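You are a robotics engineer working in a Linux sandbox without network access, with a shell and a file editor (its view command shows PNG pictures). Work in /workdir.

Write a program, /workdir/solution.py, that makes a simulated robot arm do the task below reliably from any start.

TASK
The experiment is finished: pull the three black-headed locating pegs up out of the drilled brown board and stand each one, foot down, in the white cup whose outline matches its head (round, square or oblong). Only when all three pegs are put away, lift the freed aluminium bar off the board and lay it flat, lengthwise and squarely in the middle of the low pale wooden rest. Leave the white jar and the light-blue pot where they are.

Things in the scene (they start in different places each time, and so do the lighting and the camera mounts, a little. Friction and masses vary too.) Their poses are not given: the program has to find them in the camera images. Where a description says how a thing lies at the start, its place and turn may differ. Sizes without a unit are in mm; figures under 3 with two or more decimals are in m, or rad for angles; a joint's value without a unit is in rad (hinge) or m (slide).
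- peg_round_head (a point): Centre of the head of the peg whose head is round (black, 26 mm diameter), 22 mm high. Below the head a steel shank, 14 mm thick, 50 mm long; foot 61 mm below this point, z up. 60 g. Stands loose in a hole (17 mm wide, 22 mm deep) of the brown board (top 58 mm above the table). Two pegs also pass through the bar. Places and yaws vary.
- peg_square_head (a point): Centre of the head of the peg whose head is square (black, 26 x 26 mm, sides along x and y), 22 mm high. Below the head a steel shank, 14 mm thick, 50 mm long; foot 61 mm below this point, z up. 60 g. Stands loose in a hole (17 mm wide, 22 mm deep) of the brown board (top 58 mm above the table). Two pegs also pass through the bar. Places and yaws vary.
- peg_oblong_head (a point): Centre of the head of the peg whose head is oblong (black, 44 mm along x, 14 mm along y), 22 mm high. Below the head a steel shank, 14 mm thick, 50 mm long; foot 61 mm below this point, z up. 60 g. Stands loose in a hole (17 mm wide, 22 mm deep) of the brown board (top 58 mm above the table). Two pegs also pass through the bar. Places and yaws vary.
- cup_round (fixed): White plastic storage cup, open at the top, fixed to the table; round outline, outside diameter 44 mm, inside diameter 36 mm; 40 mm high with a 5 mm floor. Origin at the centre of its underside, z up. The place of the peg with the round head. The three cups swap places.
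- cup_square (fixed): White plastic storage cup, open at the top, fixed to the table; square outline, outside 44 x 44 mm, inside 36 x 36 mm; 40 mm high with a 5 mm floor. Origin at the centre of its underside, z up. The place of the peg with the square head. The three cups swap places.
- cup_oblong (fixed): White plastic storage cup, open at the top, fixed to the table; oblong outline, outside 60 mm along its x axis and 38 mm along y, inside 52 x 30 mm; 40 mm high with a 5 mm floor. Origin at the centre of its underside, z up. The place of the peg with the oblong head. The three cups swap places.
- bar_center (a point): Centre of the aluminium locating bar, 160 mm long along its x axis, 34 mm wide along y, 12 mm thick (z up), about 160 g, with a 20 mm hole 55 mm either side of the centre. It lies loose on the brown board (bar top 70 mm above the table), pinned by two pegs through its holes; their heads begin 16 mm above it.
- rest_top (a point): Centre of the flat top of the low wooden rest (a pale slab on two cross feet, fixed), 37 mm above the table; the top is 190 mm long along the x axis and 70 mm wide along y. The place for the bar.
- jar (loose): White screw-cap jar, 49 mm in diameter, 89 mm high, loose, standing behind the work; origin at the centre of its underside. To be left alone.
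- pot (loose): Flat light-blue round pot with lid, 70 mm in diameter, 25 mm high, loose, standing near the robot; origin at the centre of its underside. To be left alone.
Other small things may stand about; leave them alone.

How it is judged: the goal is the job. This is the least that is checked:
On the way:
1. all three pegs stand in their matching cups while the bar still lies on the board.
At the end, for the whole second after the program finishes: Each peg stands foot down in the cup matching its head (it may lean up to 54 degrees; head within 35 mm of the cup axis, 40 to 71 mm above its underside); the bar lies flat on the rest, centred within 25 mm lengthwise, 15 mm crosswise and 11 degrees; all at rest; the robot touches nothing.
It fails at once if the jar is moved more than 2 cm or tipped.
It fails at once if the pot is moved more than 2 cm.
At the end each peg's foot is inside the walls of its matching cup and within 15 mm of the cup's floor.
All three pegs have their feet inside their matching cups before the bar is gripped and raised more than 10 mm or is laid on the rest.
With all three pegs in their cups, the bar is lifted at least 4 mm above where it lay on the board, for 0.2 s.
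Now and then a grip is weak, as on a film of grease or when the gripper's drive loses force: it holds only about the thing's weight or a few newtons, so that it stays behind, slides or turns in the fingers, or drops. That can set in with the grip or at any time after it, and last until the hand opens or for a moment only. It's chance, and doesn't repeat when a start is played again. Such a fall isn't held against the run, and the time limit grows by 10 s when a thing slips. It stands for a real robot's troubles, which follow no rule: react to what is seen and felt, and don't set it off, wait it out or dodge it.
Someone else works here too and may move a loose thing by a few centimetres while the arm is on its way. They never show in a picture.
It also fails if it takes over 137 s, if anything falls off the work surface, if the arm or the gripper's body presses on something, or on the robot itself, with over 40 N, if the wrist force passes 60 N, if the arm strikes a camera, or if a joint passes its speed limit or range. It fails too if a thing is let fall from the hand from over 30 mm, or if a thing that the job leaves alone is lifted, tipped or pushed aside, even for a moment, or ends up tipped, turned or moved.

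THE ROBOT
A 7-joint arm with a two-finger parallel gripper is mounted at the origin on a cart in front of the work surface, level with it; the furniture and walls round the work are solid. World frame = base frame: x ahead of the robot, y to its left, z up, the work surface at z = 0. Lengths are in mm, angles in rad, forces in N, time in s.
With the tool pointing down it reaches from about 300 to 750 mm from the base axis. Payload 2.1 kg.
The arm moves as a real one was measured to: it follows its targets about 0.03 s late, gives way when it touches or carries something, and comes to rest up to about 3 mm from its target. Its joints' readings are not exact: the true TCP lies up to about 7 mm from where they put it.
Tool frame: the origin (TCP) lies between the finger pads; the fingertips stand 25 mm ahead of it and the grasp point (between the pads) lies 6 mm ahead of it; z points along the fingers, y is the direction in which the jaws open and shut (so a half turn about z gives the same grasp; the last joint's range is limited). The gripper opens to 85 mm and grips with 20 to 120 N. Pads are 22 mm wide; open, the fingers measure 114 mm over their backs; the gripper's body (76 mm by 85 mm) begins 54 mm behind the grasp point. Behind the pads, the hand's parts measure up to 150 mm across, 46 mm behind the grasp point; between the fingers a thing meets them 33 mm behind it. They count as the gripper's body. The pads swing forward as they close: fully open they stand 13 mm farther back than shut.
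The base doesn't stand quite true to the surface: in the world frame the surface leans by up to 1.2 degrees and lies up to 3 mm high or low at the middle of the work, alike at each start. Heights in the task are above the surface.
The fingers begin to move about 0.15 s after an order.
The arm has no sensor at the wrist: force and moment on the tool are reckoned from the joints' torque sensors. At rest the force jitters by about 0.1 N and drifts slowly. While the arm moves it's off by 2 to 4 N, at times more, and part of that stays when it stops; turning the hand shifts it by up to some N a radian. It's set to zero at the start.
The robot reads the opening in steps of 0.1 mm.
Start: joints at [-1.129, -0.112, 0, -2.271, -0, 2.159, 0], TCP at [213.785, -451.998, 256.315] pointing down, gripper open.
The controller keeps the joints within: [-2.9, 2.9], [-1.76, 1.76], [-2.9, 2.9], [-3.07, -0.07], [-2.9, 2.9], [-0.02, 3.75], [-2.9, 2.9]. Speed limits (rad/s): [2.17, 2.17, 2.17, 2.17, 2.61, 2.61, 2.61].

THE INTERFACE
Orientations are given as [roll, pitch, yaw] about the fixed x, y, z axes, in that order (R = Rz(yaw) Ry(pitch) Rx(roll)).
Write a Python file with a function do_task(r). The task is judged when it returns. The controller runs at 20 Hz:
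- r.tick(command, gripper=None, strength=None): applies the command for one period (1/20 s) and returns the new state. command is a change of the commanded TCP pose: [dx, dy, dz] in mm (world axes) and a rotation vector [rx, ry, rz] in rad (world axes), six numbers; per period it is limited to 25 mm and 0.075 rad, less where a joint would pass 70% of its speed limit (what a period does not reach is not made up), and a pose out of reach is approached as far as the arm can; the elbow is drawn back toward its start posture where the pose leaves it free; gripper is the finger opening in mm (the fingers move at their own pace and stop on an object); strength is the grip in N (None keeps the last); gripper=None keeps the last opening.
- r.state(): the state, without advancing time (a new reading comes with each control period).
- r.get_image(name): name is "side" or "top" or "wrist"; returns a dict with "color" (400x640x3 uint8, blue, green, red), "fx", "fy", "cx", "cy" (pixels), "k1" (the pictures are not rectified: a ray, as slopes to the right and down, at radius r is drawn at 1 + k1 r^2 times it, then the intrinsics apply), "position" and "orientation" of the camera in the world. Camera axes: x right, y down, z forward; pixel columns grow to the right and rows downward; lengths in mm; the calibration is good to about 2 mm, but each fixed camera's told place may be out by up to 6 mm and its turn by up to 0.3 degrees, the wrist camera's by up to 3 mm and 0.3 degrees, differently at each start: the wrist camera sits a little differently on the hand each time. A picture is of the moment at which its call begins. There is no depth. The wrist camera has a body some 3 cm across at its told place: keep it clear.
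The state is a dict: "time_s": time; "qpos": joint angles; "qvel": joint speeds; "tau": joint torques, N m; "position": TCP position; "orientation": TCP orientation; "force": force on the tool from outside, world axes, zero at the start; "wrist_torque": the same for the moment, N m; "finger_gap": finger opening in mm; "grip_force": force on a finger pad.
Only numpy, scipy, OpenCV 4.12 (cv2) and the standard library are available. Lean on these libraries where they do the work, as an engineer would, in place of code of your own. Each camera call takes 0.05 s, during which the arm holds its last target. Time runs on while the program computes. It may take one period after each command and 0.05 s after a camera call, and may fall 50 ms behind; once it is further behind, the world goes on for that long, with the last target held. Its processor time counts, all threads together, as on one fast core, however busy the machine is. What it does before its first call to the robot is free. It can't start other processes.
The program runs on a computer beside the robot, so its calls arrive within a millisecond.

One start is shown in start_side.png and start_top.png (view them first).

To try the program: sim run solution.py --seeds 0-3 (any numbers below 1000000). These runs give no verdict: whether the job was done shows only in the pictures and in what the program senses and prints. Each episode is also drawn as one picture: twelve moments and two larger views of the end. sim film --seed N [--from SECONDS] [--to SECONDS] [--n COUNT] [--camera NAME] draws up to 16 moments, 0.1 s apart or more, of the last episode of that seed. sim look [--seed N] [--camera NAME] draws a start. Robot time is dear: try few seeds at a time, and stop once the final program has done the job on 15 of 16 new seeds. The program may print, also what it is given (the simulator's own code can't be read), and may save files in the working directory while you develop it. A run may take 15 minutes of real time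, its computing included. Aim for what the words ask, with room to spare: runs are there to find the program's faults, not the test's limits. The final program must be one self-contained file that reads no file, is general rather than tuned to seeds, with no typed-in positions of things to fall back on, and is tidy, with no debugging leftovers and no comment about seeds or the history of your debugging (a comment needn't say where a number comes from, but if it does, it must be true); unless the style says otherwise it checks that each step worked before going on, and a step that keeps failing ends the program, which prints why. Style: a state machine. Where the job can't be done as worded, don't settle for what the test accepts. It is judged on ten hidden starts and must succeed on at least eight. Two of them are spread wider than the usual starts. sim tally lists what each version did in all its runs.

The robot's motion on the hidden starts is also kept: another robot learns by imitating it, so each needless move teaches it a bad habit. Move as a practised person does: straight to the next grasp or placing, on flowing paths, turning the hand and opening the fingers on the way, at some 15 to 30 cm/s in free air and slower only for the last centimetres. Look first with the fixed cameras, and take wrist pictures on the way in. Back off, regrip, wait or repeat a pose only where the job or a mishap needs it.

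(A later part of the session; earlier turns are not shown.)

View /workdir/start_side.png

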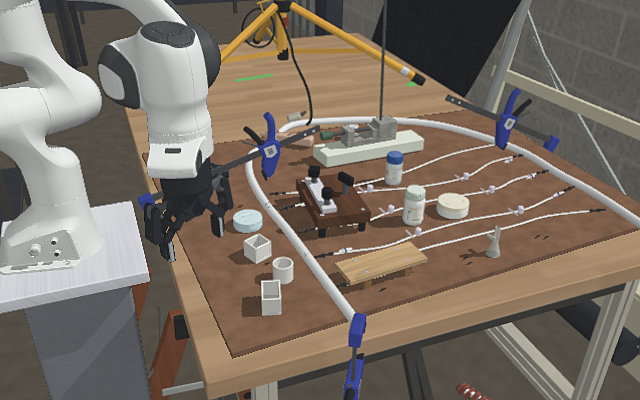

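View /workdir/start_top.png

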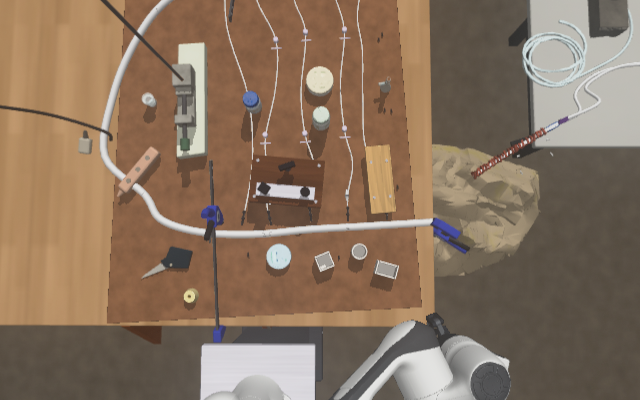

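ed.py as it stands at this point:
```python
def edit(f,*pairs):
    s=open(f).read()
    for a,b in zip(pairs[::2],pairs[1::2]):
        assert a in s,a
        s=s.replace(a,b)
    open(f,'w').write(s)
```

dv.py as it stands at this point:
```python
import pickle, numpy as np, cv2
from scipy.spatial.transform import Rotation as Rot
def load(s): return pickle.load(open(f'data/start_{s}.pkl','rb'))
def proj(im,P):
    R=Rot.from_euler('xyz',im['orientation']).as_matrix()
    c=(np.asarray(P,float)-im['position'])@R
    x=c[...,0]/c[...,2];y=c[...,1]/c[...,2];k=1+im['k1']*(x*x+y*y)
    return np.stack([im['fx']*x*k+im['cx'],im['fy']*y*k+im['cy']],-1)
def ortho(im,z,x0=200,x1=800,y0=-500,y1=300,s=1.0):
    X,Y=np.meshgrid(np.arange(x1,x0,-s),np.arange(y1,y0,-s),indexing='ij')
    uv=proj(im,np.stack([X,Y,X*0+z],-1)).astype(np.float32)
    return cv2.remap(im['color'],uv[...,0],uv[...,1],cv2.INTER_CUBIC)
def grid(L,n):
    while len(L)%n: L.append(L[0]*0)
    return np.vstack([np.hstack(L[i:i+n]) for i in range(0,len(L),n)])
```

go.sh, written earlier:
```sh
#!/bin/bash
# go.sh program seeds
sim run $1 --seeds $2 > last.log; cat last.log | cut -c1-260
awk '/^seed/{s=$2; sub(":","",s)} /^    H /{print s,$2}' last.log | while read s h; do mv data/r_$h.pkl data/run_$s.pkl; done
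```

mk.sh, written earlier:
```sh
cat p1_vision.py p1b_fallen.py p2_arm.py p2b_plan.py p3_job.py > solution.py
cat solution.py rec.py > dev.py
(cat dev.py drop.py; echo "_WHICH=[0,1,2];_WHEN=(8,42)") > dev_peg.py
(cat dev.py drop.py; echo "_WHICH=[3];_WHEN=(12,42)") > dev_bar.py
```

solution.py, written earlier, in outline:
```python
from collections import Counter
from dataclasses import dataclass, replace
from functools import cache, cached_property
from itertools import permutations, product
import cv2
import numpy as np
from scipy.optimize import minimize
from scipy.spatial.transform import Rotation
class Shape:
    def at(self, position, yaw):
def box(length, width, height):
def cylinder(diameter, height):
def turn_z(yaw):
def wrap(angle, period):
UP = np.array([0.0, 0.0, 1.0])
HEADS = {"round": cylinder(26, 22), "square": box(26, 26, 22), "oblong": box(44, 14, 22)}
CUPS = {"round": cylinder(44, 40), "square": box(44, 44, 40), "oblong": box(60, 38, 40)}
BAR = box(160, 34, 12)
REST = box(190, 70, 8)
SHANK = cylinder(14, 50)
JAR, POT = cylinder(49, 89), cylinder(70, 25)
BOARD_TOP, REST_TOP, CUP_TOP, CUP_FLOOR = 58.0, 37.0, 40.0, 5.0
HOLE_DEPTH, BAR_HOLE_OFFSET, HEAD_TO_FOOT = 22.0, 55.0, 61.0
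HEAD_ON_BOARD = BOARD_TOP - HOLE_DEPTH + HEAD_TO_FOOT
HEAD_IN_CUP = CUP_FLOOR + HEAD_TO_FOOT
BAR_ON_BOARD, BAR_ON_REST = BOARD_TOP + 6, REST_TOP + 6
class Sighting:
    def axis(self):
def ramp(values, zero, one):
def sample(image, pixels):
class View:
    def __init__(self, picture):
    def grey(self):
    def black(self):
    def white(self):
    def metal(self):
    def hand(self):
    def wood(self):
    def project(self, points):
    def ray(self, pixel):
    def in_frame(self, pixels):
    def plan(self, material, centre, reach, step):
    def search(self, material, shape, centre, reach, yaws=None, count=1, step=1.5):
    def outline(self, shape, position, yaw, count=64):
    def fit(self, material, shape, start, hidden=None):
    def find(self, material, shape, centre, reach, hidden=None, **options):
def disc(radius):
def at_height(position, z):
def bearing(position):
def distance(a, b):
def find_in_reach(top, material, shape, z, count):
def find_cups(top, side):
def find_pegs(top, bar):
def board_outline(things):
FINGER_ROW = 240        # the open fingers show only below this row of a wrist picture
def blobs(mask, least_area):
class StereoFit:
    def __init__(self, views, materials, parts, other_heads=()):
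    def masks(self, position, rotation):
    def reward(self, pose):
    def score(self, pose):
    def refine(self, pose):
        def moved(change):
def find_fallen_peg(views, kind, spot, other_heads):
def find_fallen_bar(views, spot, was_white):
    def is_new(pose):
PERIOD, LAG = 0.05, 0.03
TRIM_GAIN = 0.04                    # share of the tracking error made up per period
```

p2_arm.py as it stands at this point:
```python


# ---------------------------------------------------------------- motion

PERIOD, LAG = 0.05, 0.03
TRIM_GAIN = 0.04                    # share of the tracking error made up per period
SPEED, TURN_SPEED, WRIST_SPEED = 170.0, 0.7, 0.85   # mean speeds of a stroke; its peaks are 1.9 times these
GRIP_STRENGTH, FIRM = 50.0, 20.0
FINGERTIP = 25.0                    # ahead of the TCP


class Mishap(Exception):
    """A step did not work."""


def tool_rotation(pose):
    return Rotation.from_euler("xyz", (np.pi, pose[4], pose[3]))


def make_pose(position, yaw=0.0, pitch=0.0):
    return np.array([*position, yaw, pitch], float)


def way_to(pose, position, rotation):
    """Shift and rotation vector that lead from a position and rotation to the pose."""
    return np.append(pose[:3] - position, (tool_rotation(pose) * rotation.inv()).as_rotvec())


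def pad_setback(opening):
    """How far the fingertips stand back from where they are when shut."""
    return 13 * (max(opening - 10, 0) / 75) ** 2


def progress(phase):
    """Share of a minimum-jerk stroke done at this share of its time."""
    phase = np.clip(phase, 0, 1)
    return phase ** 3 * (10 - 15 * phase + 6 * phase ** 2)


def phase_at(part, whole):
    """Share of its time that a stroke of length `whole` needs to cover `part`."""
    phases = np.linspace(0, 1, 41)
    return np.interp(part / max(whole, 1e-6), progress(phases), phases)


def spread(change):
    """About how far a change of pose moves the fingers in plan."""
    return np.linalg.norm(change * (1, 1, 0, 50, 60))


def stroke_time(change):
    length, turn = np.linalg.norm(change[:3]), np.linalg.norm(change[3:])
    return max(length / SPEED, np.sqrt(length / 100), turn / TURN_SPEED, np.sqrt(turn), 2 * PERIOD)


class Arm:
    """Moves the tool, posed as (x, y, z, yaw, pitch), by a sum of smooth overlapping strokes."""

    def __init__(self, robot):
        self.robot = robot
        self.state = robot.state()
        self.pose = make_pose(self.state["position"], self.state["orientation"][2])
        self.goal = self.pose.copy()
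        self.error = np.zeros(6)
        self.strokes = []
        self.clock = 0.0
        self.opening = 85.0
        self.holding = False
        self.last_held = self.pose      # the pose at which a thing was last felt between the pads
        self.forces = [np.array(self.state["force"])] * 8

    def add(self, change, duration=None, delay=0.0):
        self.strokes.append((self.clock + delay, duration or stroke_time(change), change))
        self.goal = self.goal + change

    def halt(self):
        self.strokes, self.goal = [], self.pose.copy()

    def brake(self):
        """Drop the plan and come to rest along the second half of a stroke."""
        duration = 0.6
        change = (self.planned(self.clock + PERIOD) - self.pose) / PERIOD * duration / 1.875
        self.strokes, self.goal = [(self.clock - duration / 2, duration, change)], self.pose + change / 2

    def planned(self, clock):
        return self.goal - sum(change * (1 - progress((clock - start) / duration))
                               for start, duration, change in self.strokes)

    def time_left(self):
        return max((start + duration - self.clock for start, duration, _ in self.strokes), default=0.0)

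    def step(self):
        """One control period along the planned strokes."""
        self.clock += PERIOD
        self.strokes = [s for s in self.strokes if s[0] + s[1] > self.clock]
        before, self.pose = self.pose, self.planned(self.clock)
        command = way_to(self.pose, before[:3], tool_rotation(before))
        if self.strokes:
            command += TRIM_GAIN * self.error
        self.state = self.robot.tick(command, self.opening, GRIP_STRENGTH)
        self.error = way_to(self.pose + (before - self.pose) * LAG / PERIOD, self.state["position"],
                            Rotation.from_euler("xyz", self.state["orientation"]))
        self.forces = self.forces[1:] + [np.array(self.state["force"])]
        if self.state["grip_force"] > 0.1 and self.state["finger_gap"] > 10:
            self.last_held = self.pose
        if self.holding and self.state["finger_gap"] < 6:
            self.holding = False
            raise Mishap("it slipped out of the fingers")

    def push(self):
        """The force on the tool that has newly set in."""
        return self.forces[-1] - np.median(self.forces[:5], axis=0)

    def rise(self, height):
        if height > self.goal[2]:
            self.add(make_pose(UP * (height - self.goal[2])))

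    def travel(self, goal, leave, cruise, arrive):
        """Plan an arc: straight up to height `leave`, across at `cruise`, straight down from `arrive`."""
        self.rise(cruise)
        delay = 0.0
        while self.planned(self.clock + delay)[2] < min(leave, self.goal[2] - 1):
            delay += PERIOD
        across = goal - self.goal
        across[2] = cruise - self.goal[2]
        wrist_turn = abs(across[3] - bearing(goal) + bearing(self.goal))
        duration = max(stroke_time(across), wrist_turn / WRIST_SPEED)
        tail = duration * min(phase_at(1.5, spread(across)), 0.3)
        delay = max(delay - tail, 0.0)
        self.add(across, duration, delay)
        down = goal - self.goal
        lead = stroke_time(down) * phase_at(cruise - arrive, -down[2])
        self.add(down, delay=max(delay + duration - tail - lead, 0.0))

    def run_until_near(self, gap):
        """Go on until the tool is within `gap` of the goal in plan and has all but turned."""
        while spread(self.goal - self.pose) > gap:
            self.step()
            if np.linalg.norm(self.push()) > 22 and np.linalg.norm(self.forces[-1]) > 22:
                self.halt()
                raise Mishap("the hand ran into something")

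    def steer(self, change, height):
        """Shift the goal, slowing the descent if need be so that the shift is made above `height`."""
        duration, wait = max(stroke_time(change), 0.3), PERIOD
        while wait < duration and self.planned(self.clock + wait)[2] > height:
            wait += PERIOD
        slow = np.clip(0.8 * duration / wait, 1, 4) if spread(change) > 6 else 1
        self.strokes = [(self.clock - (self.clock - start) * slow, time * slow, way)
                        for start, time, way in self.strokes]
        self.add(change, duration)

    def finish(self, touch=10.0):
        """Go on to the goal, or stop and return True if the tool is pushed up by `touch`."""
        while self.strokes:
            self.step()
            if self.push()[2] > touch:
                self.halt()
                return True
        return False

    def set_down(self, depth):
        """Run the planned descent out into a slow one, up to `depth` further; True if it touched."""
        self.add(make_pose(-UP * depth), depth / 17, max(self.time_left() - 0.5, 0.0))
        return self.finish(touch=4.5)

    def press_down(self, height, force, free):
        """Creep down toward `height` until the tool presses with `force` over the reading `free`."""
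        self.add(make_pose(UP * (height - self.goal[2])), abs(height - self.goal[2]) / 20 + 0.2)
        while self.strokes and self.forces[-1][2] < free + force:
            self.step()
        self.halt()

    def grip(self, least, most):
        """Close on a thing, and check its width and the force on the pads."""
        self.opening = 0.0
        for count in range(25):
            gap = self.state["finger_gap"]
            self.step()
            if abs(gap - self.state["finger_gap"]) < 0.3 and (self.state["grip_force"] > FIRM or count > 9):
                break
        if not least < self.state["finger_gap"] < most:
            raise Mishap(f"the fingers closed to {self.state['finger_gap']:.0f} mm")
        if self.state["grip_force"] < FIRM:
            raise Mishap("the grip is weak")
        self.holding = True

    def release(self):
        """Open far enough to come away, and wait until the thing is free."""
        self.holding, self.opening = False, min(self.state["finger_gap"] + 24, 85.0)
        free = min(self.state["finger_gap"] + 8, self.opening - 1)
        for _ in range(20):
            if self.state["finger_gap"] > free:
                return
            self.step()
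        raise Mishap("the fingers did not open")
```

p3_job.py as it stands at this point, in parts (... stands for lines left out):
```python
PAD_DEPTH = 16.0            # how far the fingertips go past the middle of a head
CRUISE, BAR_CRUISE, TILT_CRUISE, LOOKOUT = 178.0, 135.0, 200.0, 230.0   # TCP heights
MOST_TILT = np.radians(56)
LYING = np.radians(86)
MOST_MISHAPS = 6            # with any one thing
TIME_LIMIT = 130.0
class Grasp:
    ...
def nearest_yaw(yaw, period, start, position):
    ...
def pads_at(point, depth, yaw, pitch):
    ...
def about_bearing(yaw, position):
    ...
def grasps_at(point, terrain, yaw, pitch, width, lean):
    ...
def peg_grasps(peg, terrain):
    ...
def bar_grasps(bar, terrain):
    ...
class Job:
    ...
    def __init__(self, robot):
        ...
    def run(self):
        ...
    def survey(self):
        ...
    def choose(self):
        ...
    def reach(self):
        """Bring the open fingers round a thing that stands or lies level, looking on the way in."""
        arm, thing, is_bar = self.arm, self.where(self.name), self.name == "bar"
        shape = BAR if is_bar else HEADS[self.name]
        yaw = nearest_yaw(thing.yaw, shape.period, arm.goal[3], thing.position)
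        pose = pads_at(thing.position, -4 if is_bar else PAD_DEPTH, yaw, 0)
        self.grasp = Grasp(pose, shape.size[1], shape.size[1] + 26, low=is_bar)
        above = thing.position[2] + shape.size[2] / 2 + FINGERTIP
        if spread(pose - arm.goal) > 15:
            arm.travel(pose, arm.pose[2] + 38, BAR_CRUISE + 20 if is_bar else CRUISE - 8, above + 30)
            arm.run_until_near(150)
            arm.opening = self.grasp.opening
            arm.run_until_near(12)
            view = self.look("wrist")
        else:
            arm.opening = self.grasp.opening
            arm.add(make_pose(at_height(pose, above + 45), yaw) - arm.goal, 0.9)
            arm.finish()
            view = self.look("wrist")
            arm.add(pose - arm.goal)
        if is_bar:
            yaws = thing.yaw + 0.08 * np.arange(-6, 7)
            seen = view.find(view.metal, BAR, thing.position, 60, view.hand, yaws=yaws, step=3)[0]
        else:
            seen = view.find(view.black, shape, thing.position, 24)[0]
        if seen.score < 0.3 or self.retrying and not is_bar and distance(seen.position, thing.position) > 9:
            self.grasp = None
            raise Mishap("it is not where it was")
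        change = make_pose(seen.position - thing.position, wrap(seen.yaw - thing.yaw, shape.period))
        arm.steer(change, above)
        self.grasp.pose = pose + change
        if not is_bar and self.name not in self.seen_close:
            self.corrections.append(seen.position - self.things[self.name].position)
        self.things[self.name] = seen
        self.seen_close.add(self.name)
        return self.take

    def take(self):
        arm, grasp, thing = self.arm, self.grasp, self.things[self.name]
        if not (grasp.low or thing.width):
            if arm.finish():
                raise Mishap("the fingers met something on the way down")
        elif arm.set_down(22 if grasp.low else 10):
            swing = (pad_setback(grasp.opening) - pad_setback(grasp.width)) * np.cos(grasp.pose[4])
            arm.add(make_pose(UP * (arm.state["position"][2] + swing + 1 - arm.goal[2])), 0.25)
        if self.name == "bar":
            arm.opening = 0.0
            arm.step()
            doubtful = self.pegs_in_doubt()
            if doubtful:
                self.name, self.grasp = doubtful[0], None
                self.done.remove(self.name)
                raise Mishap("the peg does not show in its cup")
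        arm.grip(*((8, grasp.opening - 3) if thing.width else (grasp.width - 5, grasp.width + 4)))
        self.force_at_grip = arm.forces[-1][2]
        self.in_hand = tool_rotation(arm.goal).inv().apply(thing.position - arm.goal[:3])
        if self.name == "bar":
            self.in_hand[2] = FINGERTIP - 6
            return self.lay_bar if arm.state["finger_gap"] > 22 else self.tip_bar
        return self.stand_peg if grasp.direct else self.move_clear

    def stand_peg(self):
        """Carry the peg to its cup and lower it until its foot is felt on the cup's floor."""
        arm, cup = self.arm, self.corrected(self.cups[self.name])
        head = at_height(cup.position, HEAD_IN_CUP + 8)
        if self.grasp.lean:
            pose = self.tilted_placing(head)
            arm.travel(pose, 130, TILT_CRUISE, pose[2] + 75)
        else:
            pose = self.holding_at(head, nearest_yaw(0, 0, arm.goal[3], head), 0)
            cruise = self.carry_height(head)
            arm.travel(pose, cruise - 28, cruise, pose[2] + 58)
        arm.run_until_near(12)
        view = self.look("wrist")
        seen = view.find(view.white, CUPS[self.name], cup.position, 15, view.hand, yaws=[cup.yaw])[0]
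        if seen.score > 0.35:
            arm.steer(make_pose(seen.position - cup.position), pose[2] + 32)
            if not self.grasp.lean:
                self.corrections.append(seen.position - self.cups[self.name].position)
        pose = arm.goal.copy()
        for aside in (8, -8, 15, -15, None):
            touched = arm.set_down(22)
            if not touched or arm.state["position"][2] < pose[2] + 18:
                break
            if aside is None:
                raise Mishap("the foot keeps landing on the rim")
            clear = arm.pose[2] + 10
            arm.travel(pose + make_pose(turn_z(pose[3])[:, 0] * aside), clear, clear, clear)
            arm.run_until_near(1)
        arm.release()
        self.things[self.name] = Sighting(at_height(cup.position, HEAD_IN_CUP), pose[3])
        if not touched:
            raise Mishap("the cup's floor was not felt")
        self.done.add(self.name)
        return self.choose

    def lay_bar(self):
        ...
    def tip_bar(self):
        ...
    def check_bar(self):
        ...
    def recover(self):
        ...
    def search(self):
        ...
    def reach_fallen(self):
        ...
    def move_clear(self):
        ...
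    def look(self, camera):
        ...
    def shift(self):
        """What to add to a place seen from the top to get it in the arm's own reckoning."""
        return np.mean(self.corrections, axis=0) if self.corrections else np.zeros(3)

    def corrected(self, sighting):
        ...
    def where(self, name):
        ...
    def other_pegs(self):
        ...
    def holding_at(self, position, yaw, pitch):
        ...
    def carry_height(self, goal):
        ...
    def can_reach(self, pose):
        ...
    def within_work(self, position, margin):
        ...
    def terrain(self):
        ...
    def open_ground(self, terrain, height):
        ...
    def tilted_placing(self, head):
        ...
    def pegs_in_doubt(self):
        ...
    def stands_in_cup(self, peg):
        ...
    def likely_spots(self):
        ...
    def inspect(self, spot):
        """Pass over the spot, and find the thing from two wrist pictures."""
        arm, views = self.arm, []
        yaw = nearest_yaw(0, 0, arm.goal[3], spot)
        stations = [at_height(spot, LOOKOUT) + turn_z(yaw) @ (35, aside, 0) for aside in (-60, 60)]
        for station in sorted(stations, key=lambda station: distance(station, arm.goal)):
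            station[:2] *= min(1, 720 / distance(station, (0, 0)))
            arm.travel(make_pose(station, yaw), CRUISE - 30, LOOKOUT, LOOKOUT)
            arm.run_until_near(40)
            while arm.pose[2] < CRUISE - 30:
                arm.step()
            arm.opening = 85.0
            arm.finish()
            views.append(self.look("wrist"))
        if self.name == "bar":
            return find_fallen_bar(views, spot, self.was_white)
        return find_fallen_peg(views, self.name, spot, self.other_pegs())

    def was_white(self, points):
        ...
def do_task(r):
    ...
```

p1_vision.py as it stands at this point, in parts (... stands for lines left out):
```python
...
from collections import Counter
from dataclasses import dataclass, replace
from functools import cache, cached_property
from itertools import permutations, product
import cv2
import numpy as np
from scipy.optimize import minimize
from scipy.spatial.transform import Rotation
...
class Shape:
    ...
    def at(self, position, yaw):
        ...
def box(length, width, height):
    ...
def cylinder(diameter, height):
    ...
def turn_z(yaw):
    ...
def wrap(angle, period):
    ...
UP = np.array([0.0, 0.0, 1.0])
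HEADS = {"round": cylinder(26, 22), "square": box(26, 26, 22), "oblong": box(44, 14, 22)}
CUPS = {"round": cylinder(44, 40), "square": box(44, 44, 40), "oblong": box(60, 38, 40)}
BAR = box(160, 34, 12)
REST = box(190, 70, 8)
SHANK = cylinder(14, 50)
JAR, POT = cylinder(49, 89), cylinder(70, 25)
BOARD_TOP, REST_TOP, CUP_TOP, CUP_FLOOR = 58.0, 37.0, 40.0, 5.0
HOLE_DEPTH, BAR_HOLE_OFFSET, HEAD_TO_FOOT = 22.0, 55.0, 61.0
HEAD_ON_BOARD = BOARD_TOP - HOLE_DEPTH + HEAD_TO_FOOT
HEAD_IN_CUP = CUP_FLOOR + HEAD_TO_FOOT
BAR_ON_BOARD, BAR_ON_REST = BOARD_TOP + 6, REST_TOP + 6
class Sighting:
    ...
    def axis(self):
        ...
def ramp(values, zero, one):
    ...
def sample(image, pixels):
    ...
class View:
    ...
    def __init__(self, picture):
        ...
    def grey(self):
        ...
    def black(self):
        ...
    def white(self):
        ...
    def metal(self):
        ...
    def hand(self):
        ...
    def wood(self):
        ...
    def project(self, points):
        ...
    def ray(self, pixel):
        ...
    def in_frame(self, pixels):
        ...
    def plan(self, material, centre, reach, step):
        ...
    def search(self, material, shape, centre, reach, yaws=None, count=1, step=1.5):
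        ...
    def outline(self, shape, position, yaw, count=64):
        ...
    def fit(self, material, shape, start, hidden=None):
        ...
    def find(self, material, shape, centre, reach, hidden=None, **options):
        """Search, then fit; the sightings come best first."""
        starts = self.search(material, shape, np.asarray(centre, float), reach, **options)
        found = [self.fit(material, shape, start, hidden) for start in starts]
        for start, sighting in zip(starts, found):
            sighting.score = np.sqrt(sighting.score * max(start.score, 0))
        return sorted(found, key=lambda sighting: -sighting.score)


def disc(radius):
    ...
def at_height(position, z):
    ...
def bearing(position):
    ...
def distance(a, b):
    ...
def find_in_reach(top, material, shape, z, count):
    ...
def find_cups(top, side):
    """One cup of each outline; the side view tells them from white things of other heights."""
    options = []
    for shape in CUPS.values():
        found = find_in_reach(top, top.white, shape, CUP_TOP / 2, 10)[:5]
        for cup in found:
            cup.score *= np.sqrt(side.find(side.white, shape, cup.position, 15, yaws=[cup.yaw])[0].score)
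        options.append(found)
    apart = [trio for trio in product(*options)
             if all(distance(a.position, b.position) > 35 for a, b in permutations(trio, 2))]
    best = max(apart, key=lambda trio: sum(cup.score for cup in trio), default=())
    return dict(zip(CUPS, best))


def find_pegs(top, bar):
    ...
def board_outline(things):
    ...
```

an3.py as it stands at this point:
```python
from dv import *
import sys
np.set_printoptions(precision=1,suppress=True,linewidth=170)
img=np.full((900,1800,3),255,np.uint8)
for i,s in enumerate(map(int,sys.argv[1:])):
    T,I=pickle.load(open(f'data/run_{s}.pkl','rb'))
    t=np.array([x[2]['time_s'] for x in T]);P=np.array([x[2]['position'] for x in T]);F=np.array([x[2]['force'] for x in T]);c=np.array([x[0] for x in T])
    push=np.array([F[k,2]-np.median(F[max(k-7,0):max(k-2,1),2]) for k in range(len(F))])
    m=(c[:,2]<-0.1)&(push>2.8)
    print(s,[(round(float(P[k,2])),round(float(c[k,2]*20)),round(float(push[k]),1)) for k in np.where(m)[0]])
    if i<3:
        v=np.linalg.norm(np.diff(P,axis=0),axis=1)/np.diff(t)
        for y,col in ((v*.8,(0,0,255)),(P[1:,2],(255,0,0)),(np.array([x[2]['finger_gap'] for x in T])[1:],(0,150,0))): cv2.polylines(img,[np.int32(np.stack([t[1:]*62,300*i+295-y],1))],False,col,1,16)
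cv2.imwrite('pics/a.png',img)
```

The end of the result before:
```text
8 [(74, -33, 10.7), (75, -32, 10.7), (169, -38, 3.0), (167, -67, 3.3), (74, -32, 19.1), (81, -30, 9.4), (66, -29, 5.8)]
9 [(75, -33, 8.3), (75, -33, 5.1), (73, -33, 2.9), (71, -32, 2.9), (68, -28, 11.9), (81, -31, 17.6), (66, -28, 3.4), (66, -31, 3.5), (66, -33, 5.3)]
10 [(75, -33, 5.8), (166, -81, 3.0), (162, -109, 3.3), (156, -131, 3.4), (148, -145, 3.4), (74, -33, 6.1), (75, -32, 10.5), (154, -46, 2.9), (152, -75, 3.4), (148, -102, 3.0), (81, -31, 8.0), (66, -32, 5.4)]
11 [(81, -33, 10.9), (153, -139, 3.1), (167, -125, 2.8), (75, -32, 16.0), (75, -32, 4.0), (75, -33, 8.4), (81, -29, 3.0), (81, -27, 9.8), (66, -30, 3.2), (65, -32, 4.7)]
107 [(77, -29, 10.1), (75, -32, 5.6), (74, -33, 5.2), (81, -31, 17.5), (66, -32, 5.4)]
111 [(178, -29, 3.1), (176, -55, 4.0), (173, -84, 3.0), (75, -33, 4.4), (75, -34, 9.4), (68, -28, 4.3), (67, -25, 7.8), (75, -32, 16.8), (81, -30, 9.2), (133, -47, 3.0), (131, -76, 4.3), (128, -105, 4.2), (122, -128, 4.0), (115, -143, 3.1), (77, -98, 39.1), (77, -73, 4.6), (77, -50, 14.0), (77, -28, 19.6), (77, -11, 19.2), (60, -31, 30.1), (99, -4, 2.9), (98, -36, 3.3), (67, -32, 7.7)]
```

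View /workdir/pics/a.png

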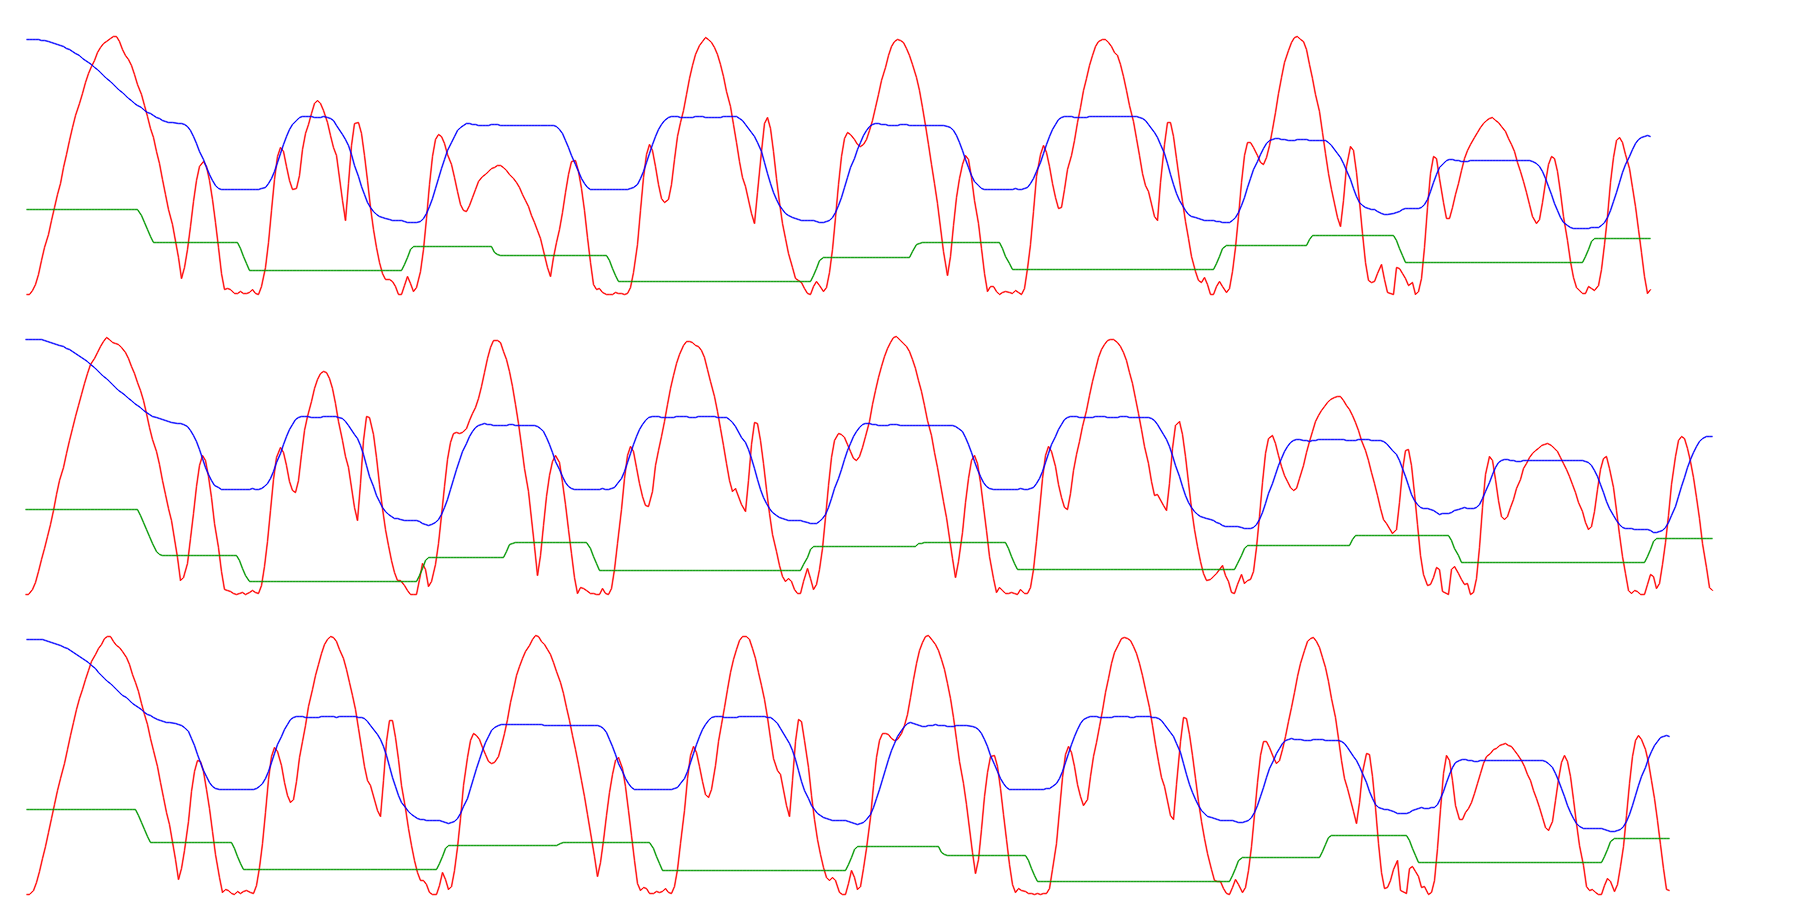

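```bash
cd /workdir; python3 - <<'E'
from ed import edit
edit('p2_arm.py','''            self.step()
            if self.push()[2] > touch:''','''            height = self.pose[2]
            self.step()
            fast = abs(height - self.pose[2]) / PERIOD > 42     # the force reads less true then
            if self.push()[2] > touch + 3.5 * fast:''',
'''        lead = stroke_time(down) * phase_at(cruise - arrive, -down[2])
        self.add(down, delay=max(''','''        descent = 1.3 * stroke_time(down)
        lead = descent * phase_at(cruise - arrive, -down[2])
        self.add(down, descent, max(''',"max(self.time_left() - 0.5, 0.0)","max(self.time_left() - 0.65, 0.0)")
edit('p3_job.py',"above + 30)\n            arm.run_until_near(150)","above + 10)\n            arm.run_until_near(200)\n            arm.run_until_above(leave)","arm.travel(pose, arm.pose[2] + 38,","leave = min(arm.pose[2] + 38, BAR_CRUISE)\n            arm.travel(pose, leave,",
'''            arm.run_until_near(12)
            view''','''            arm.run_until_near(22 if self.corrections else 45)
            view''',
'''            while arm.pose[2] < CRUISE - 30:
                arm.step()
''','''            arm.run_until_above(CRUISE - 30)
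''')
edit('p2_arm.py',"    def steer(",'''    def run_until_above(self, height):
        while self.strokes and self.pose[2] < height:
            self.step()

    def steer(''')
edit('p1_vision.py',"cup.score *= np.sqrt(side.find(side.white, shape, cup.position, 15, yaws=[cup.yaw])[0].score)","cup.score *= 0.75 + 0.25 * side.find(side.white, shape, cup.position, 24, yaws=[cup.yaw])[0].score")
E
sh mk.sh; cat > an4.py <<'E'
from dv import *
from solution import *
D=[(load(s)['top'],load(s)['side']) for s in range(24)]
for s in range(100,114):
    T,I=pickle.load(open(f'data/run_{s}.pkl','rb'));D.append((I[0][2],I[1][2]))
for a,b in D:
    top,side=View(a),View(b);cups=find_cups(top,side);bar=find_in_reach(top,top.grey,BAR,64,4)[0];pegs=find_pegs(top,bar);out=[]
    for S,seen,m in ((HEADS,pegs,top.black),(CUPS,cups,top.white)):
        M=np.array([[top.find(m,S[k],seen[j].position,8)[0].score for k in S] for j in S]);v=sorted(M[range(3),p].sum() for p in permutations(range(3)));out.append(np.trace(M)-v[-2])
    other=max(s.score for sh in CUPS.values() for s in find_in_reach(top,top.white,sh,20,10) if all(distance(s.position,c.position)>25 for c in cups.values()))
    print('%.2f %.2f | %.2f %.2f'%(*out,other,min(c.score for c in cups.values())),end='   ;  ')
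E
python3 an4.py; ./go.sh dev.py 200-207 | grep -v drawn; python3 an3.py 200 201 202 >/dev/null
```

View /workdir/pics/a.png

```text
0.30 0.64 | 0.65 0.86   ;  0.25 0.61 | 0.66 0.82   ;  0.33 0.64 | 0.64 0.84   ;  0.29 0.65 | 0.67 0.82   ;  0.34 0.67 | 0.66 0.84   ;  0.29 0.66 | 0.61 0.85   ;  0.31 0.64 | 0.63 0.85   ;  0.39 0.74 | 0.66 0.84   ;  0.28 0.60 | 0.66 0.81   ;  0.24 0.64 | 0.61 0.82   ;  0.34 0.69 | 0.60 0.79   ;  0.37 0.63 | 0.67 0.79   ;  0.34 0.62 | 0.62 0.82   ;  0.28 0.61 | 0.67 0.81   ;  0.32 0.68 | 0.65 0.86   ;  0.38 0.62 | 0.66 0.83   ;  0.37 0.62 | 0.66 0.82   ;  0.24 0.61 | 0.62 0.82   ;  0.22 0.61 | 0.65 0.85   ;  0.32 0.69 | 0.66 0.82   ;  0.35 0.66 | 0.67 0.82   ;  0.32 0.63 | 0.65 0.84   ;  0.35 0.61 | 0.63 0.83   ;  0.36 0.57 | 0.64 0.84   ;  0.28 0.59 | 0.69 0.81   ;  0.32 0.65 | 0.62 0.83   ;  0.30 0.67 | 0.66 0.82   ;  0.33 0.61 | 0.62 0.85   ;  0.35 0.58 | 0.60 0.81   ;  0.33 0.60 | 0.65 0.84   ;  0.21 0.69 | 0.65 0.83   ;  0.30 0.63 | 0.64 0.83   ;  0.38 0.63 | 0.69 0.84   ;  0.33 0.66 | 0.62 0.85   ;  0.28 0.61 | 0.66 0.79   ;  0.19 0.65 | 0.64 0.82   ;  0.30 0.66 | 0.69 0.84   ;  0.34 0.65 | 0.66 0.84   ;  seed 200: ran (27.52 s, 0.22 s of it while the program computed)
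  peaks (forces smoothed over 0.04 s; joint_speed as a share of its limit): {'wrist_N': 16.21, 'joint_speed': 0.43}
    The bar lies 2.0 mm along, 1.3 mm across and -0.0 degrees off the middle.
    0.78/6 0.78/2 0.63/2 0.72/2 0.60/1 0.86/2 0.79/2 0.84/2
    Done: the pegs stand in their cups and the bar lies on the rest.
seed 201: ran (28.27 s, 0.22 s of it while the program computed)
  peaks (forces smoothed over 0.04 s; joint_speed as a share of its limit): {'wrist_N': 11.99, 'joint_speed': 0.59}
    The bar lies -4.0 mm along, 0.3 mm across and -0.6 degrees off the middle.
    0.60/7 0.84/1 0.62/2 0.79/2 0.75/1 0.85/0 0.79/1 0.84/4
    Done: the pegs stand in their cups and the bar lies on the rest.
seed 202: ran (27.97 s, 0.23 s of it while the program computed)
  peaks (forces smoothed over 0.04 s; joint_speed as a share of its limit): {'wrist_N': 12.01, 'joint_speed': 0.59}
    The bar lies -4.6 mm along, -2.2 mm across and -0.7 degrees off the middle.
    0.80/4 0.78/1 0.79/1 0.63/2 0.79/0 0.74/0 0.80/1 0.85/3
    Done: the pegs stand in their cups and the bar lies on the rest.
seed 203: ran (30.97 s, 0.23 s of it while the program computed)
  peaks (forces smoothed over 0.04 s; joint_speed as a share of its limit): {'wrist_N': 15.32, 'joint_speed': 0.43}
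    11.0 s, round, stand_peg: it slipped out of the fingers
       11.9 after reach round [ 644.51 -113.5   178.     -1.09    0.  ]
       13.2 after take round [ 645.71 -114.14  106.     -1.09    0.  ] 24.48 [ 0. -0.  9.]
       16.0 after stand_peg round [ 402.69 -200.29   73.22   -1.09    0.  ]
       18.1 after reach oblong [573.79 -61.42 168.31   0.41   0.  ]
       19.4 after take oblong [588.92 -47.85 106.     0.54   0.  ] 13.25 [-0. -0.  9.]
       22.7 after stand_peg oblong [ 335.23 -280.03   70.74    0.54    0.  ]
       24.4 after reach bar [ 562.47 -115.36  130.14    1.35    0.  ]
       25.6 after take bar [ 579.96 -101.95   86.35    1.41    0.  ] 32.43 [ 0. -0. 19.]
       28.5 after lay_bar bar [ 601.79 -334.02   59.67   -0.13    0.  ]
    The bar lies -2.0 mm along, -1.9 mm across and 0.4 degrees off the middle.
       29.5 after check_bar bar [ 601.79 -334.02  158.     -0.13    0.  ]
    0.73/10 0.74/3 0.78/1 0.78/1 0.80/0 0.74/2 0.92/1 0.69/1 0.89/2
    Done: the pegs stand in their cups and the bar lies on the rest.
seed 204: ran (27.57 s, 0.22 s of it while the program computed)
  peaks (forces smoothed over 0.04 s; joint_speed as a share of its limit): {'wrist_N': 12.91, 'joint_speed': 0.39}
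    The bar lies 3.7 mm along, 0.3 mm across and -0.1 degrees off the middle.
    0.84/5 0.69/3 0.79/2 0.74/1 0.61/5 0.87/1 0.84/3 0.82/4
    Done: the pegs stand in their cups and the bar lies on the rest.
seed 205: ran (28.07 s, 0.23 s of it while the program computed)
  peaks (forces smoothed over 0.04 s; joint_speed as a share of its limit): {'wrist_N': 10.0, 'joint_speed': 0.62}
    The bar lies -0.8 mm along, -0.3 mm across and -0.6 degrees off the middle.
    0.50/4 0.95/3 0.68/2 0.84/2 0.78/1 0.80/2 0.84/1 0.82/3
    Done: the pegs stand in their cups and the bar lies on the rest.
seed 206: ran (27.57 s, 0.22 s of it while the program computed)
  peaks (forces smoothed over 0.04 s; joint_speed as a share of its limit): {'wrist_N': 10.91, 'joint_speed': 0.62}
    The bar lies 1.7 mm along, -2.2 mm across and -0.4 degrees off the middle.
    0.74/4 0.80/2 0.71/2 0.78/1 0.73/2 0.87/3 0.69/1 0.80/2
    Done: the pegs stand in their cups and the bar lies on the rest.
seed 207: ran (27.05 s, 0.2 s of it while the program computed)
  peaks (forces smoothed over 0.04 s; joint_speed as a share of its limit): {'wrist_N': 11.47, 'joint_speed': 0.59}
    The bar lies -3.8 mm along, 2.5 mm across and -0.3 degrees off the middle.
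    0.83/4 0.79/1 0.81/2 0.70/1 0.67/1 0.70/2 0.66/2 0.82/6
    Done: the pegs stand in their cups and the bar lies on the rest.
8 run
```

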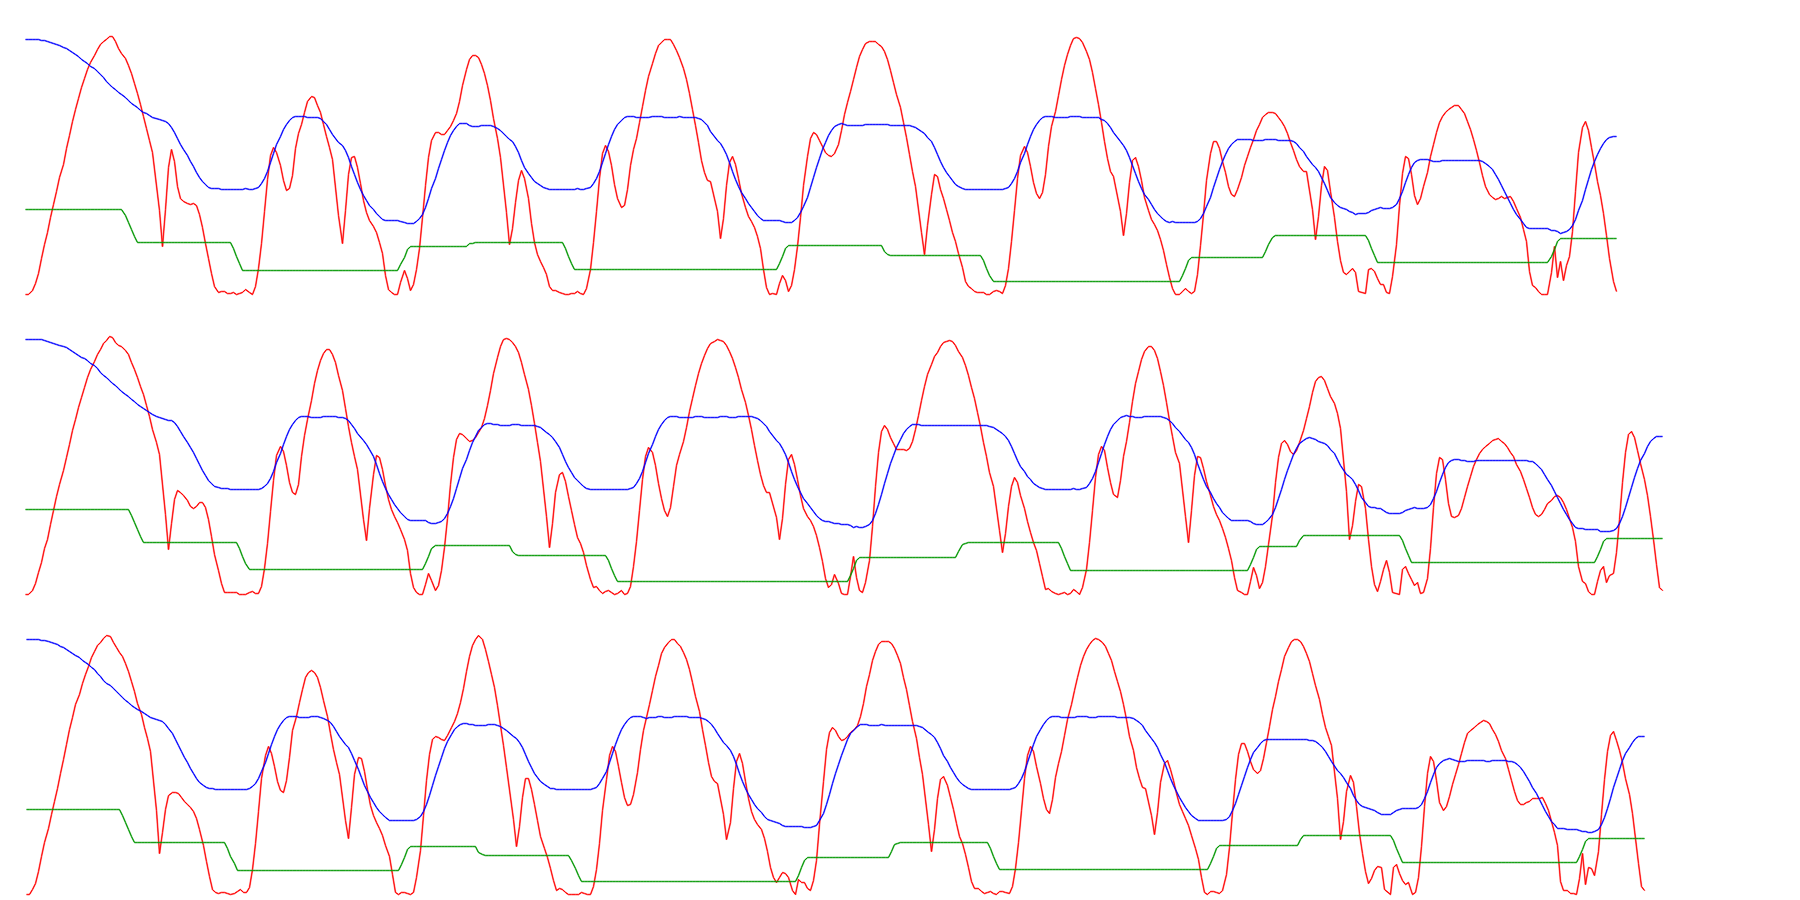

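```bash
cd /workdir; python3 an3.py 200 201 203 204; python3 - <<'E'
from ed import edit
edit('p1_vision.py',"        starts = self.search(material, shape,","        likely = material if hidden is None else np.maximum(material, hidden / 2)\n        starts = self.search(likely, shape,")
edit('p2_arm.py',"def finish(self, touch=10.0):","def finish(self, touch=10.0, early=0.0):",'''pushed up by `touch`."""
        while self.strokes:''','''pushed up by `touch`."""
        while self.time_left() > early:''',"Go on to the goal, or stop","Go on until `early` s before the goal, or stop",
"    def steer(",'''    def glance(self):
        """A wrist picture in passing; the steps on either side make up for the period it takes."""
        self.clock += PERIOD / 2
        self.step()
        self.clock += PERIOD / 2
        return View(self.robot.get_image("wrist"))

    def run_until_in_view(self):
        """Go on until the camera sees the goal between the fingers, or short of them."""
        while self.strokes:
            ahead, aside, _ = (self.goal - self.planned(self.clock + PERIOD))[:3] @ turn_z(self.pose[3])
            if ahead < -20 or (ahead < 25 and abs(aside) < 9):
                return
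            self.step()

    def steer(''',"self.time_left() - 0.65","self.time_left() - 0.55")
edit('p3_job.py','''            arm.run_until_near(22 if self.corrections else 45)
            view = self.look("wrist")''','''            arm.run_until_near(24 if self.corrections else 45)
            arm.run_until_in_view()
            view = arm.glance()''','''        arm.run_until_near(12)
        view = self.look("wrist")''','''        arm.run_until_near(18)
        view = arm.glance()''',"above + 10)","above + (12 if self.corrections else 22))","            if arm.finish():","            if arm.finish(early=0.2):","np.mean(self.corrections","np.median(self.corrections")
E
sh mk.sh; cat dev.py - > dev_mv.py <<'E'
_ch=Job.choose
def choose(s):
    n=_ch(s)
    if s.name=='bar':
        g=np.random.default_rng(int(s.top.origin[0]*1000));a=g.uniform(0,6.28);d=38*np.array([np.cos(a),np.sin(a),0]);y=g.uniform(-.3,.3)
        b=s.things['bar'];s.things['bar']=replace(b,position=b.position+d,yaw=b.yaw+y);print('stale bar belief',d,y)
    return n
Job.choose=choose
E
./go.sh dev_mv.py 210-213 | grep -v drawn; python3 an3.py 210 211 212
```

View /workdir/pics/a.png

```text
200 [(75, -35, 3.0), (74, -33, 9.6), (75, -33, 9.4), (73, -32, 17.6), (81, -32, 17.5), (66, -35, 10.4)]
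201 [(247, -31, 2.9), (75, -33, 7.5), (73, -32, 3.0), (72, -32, 3.2), (71, -32, 3.5), (71, -30, 10.0), (74, -33, 8.2), (81, -32, 12.2), (66, -34, 10.2)]
203 [(75, -33, 6.1), (74, -36, 11.3), (74, -33, 9.3), (81, -32, 16.1), (66, -34, 4.0), (66, -35, 12.8)]
204 [(75, -34, 7.0), (74, -37, 12.0), (74, -38, 4.7), (81, -32, 19.5), (134, -9, 2.8), (66, -34, 11.5)]
seed 210: ran (27.97 s, 0.22 s of it while the program computed)
  peaks (forces smoothed over 0.04 s; joint_speed as a share of its limit): {'wrist_N': 9.01, 'joint_speed': 0.6}
    stale bar belief [ 30.91 -22.11   0.  ] -0.16
    The bar lies -0.3 mm along, 0.3 mm across and -0.5 degrees off the middle.
    0.81/10 0.76/2 0.80/2 0.61/3 0.77/2 0.77/1 0.59/38 0.81/3
    Done: the pegs stand in their cups and the bar lies on the rest.
seed 211: ran (28.42 s, 0.23 s of it while the program computed)
  peaks (forces smoothed over 0.04 s; joint_speed as a share of its limit): {'wrist_N': 9.36, 'joint_speed': 0.59}
    4.3 s, square, stand_peg: it slipped out of the fingers
       4.4 after reach square [ 557.32 -171.68  173.24   -1.68    0.  ]
       5.6 after take square [ 564.69 -163.48  106.     -1.69    0.  ] 25.33 [-0. -0.  9.]
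       8.5 after stand_peg square [ 384.28 -402.16   73.81   -1.69    0.  ]
       10.7 after reach round [547.77 -66.74 163.84  -1.69   0.  ]
       11.7 after take round [554.71 -51.51 106.    -1.69   0.  ] 24.48 [-0. -0.  9.]
       14.6 after stand_peg round [ 419.98 -316.25   76.72   -1.69    0.  ]
       16.3 after reach oblong [ 617.43 -109.69  157.23   -1.53    0.  ]
       17.3 after take oblong [ 624.2  -102.04  106.     -1.5     0.  ] 13.25 [ 0. -0.  9.]
       20.1 after stand_peg oblong [ 395.72 -147.13   70.59   -1.5     0.  ]
    stale bar belief [31.61 21.09  0.  ] -0.08
       21.6 after reach bar [584.67 -88.64 115.48  -1.57   0.  ]
       23.0 after take bar [557.83 -92.83  86.43  -1.48   0.  ] 32.54 [ 0. -0. 19.]
       26.0 after lay_bar bar [ 614.81 -326.03   62.97    0.07    0.  ]
    The bar lies 13.2 mm along, 2.3 mm across and -0.4 degrees off the middle.
       27.0 after check_bar bar [ 614.81 -326.03  158.      0.07    0.  ]
    0.81/4 0.72/1 0.62/4 0.83/3 0.67/3 0.79/2 0.69/2 0.54/33 0.82/12
    Done: the pegs stand in their cups and the bar lies on the rest.
seed 212: ran (28.98 s, 0.23 s of it while the program computed)
  peaks (forces smoothed over 0.04 s; joint_speed as a share of its limit): {'wrist_N': 10.25, 'joint_speed': 0.62}
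    15.0 s, oblong, stand_peg: it slipped out of the fingers
       15.9 after reach oblong [ 636.07 -106.58  178.     -0.13    0.  ]
       17.0 after take oblong [ 635.57 -109.08  106.     -0.14    0.  ] 13.25 [ 0. -0.  9.]
       20.5 after stand_peg oblong [ 359.84 -384.11   73.86   -0.14    0.  ]
    stale bar belief [ 33.68 -17.59   0.  ] -0.07
       22.7 after reach bar [ 596.63 -143.87  122.06   -1.45    0.  ]
       24.0 after take bar [ 567.27 -121.61   86.32   -1.41    0.  ] 32.54 [-0. -0. 19.]
       26.5 after lay_bar bar [ 577.41 -346.45   63.25   -0.25    0.  ]
    The bar lies 2.1 mm along, 2.6 mm across and 0.0 degrees off the middle.
       27.5 after check_bar bar [ 577.41 -346.45  158.     -0.25    0.  ]
    0.79/6 0.80/2 0.75/2 0.68/2 0.66/7 0.80/3 0.75/2 0.42/39 0.83/2
    Done: the pegs stand in their cups and the bar lies on the rest.
seed 213: ran (29.87 s, 0.23 s of it while the program computed)
  peaks (forces smoothed over 0.04 s; joint_speed as a share of its limit): {'wrist_N': 11.32, 'joint_speed': 0.62}
    16.8 s, oblong, stand_peg: it slipped out of the fingers
       17.7 after reach oblong [636.05 -86.42 178.    -1.99   0.  ]
       18.8 after take oblong [637.06 -87.84 106.    -1.98   0.  ] 13.25 [ 0. -0.  9.]
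       21.7 after stand_peg oblong [ 403.89 -135.62   69.72   -1.98    0.  ]
    stale bar belief [-34.61  15.7    0.  ] 0.04
       23.0 after reach bar [531.15 -69.01 116.74  -1.6    0.  ]
       24.3 after take bar [573.45 -80.61  86.36  -1.63   0.  ] 32.54 [-0. -0. 19.]
       27.4 after lay_bar bar [ 601.91 -333.26   65.      0.1     0.  ]
    The bar lies 1.9 mm along, 0.1 mm across and -0.5 degrees off the middle.
       28.4 after check_bar bar [ 601.91 -333.26  158.      0.1     0.  ]
    0.78/7 0.77/1 0.82/2 0.78/2 0.81/1 0.80/2 0.71/0 0.44/39 0.81/1
    Done: the pegs stand in their cups and the bar lies on the rest.
4 run
210 [(75, -32, 11.6), (75, -33, 6.6), (74, -32, 16.2), (81, -31, 3.1), (81, -30, 8.1), (65, -33, 10.9)]
211 [(75, -31, 4.7), (168, -75, 2.9), (162, -113, 3.2), (158, -93, 2.9), (78, -35, 19.1), (74, -33, 9.4), (81, -31, 5.6), (66, -32, 12.4)]
212 [(74, -32, 3.9), (74, -33, 11.3), (75, -31, 12.3), (162, -115, 3.1), (75, -31, 6.2), (81, -32, 21.6), (66, -32, 11.5)]
```

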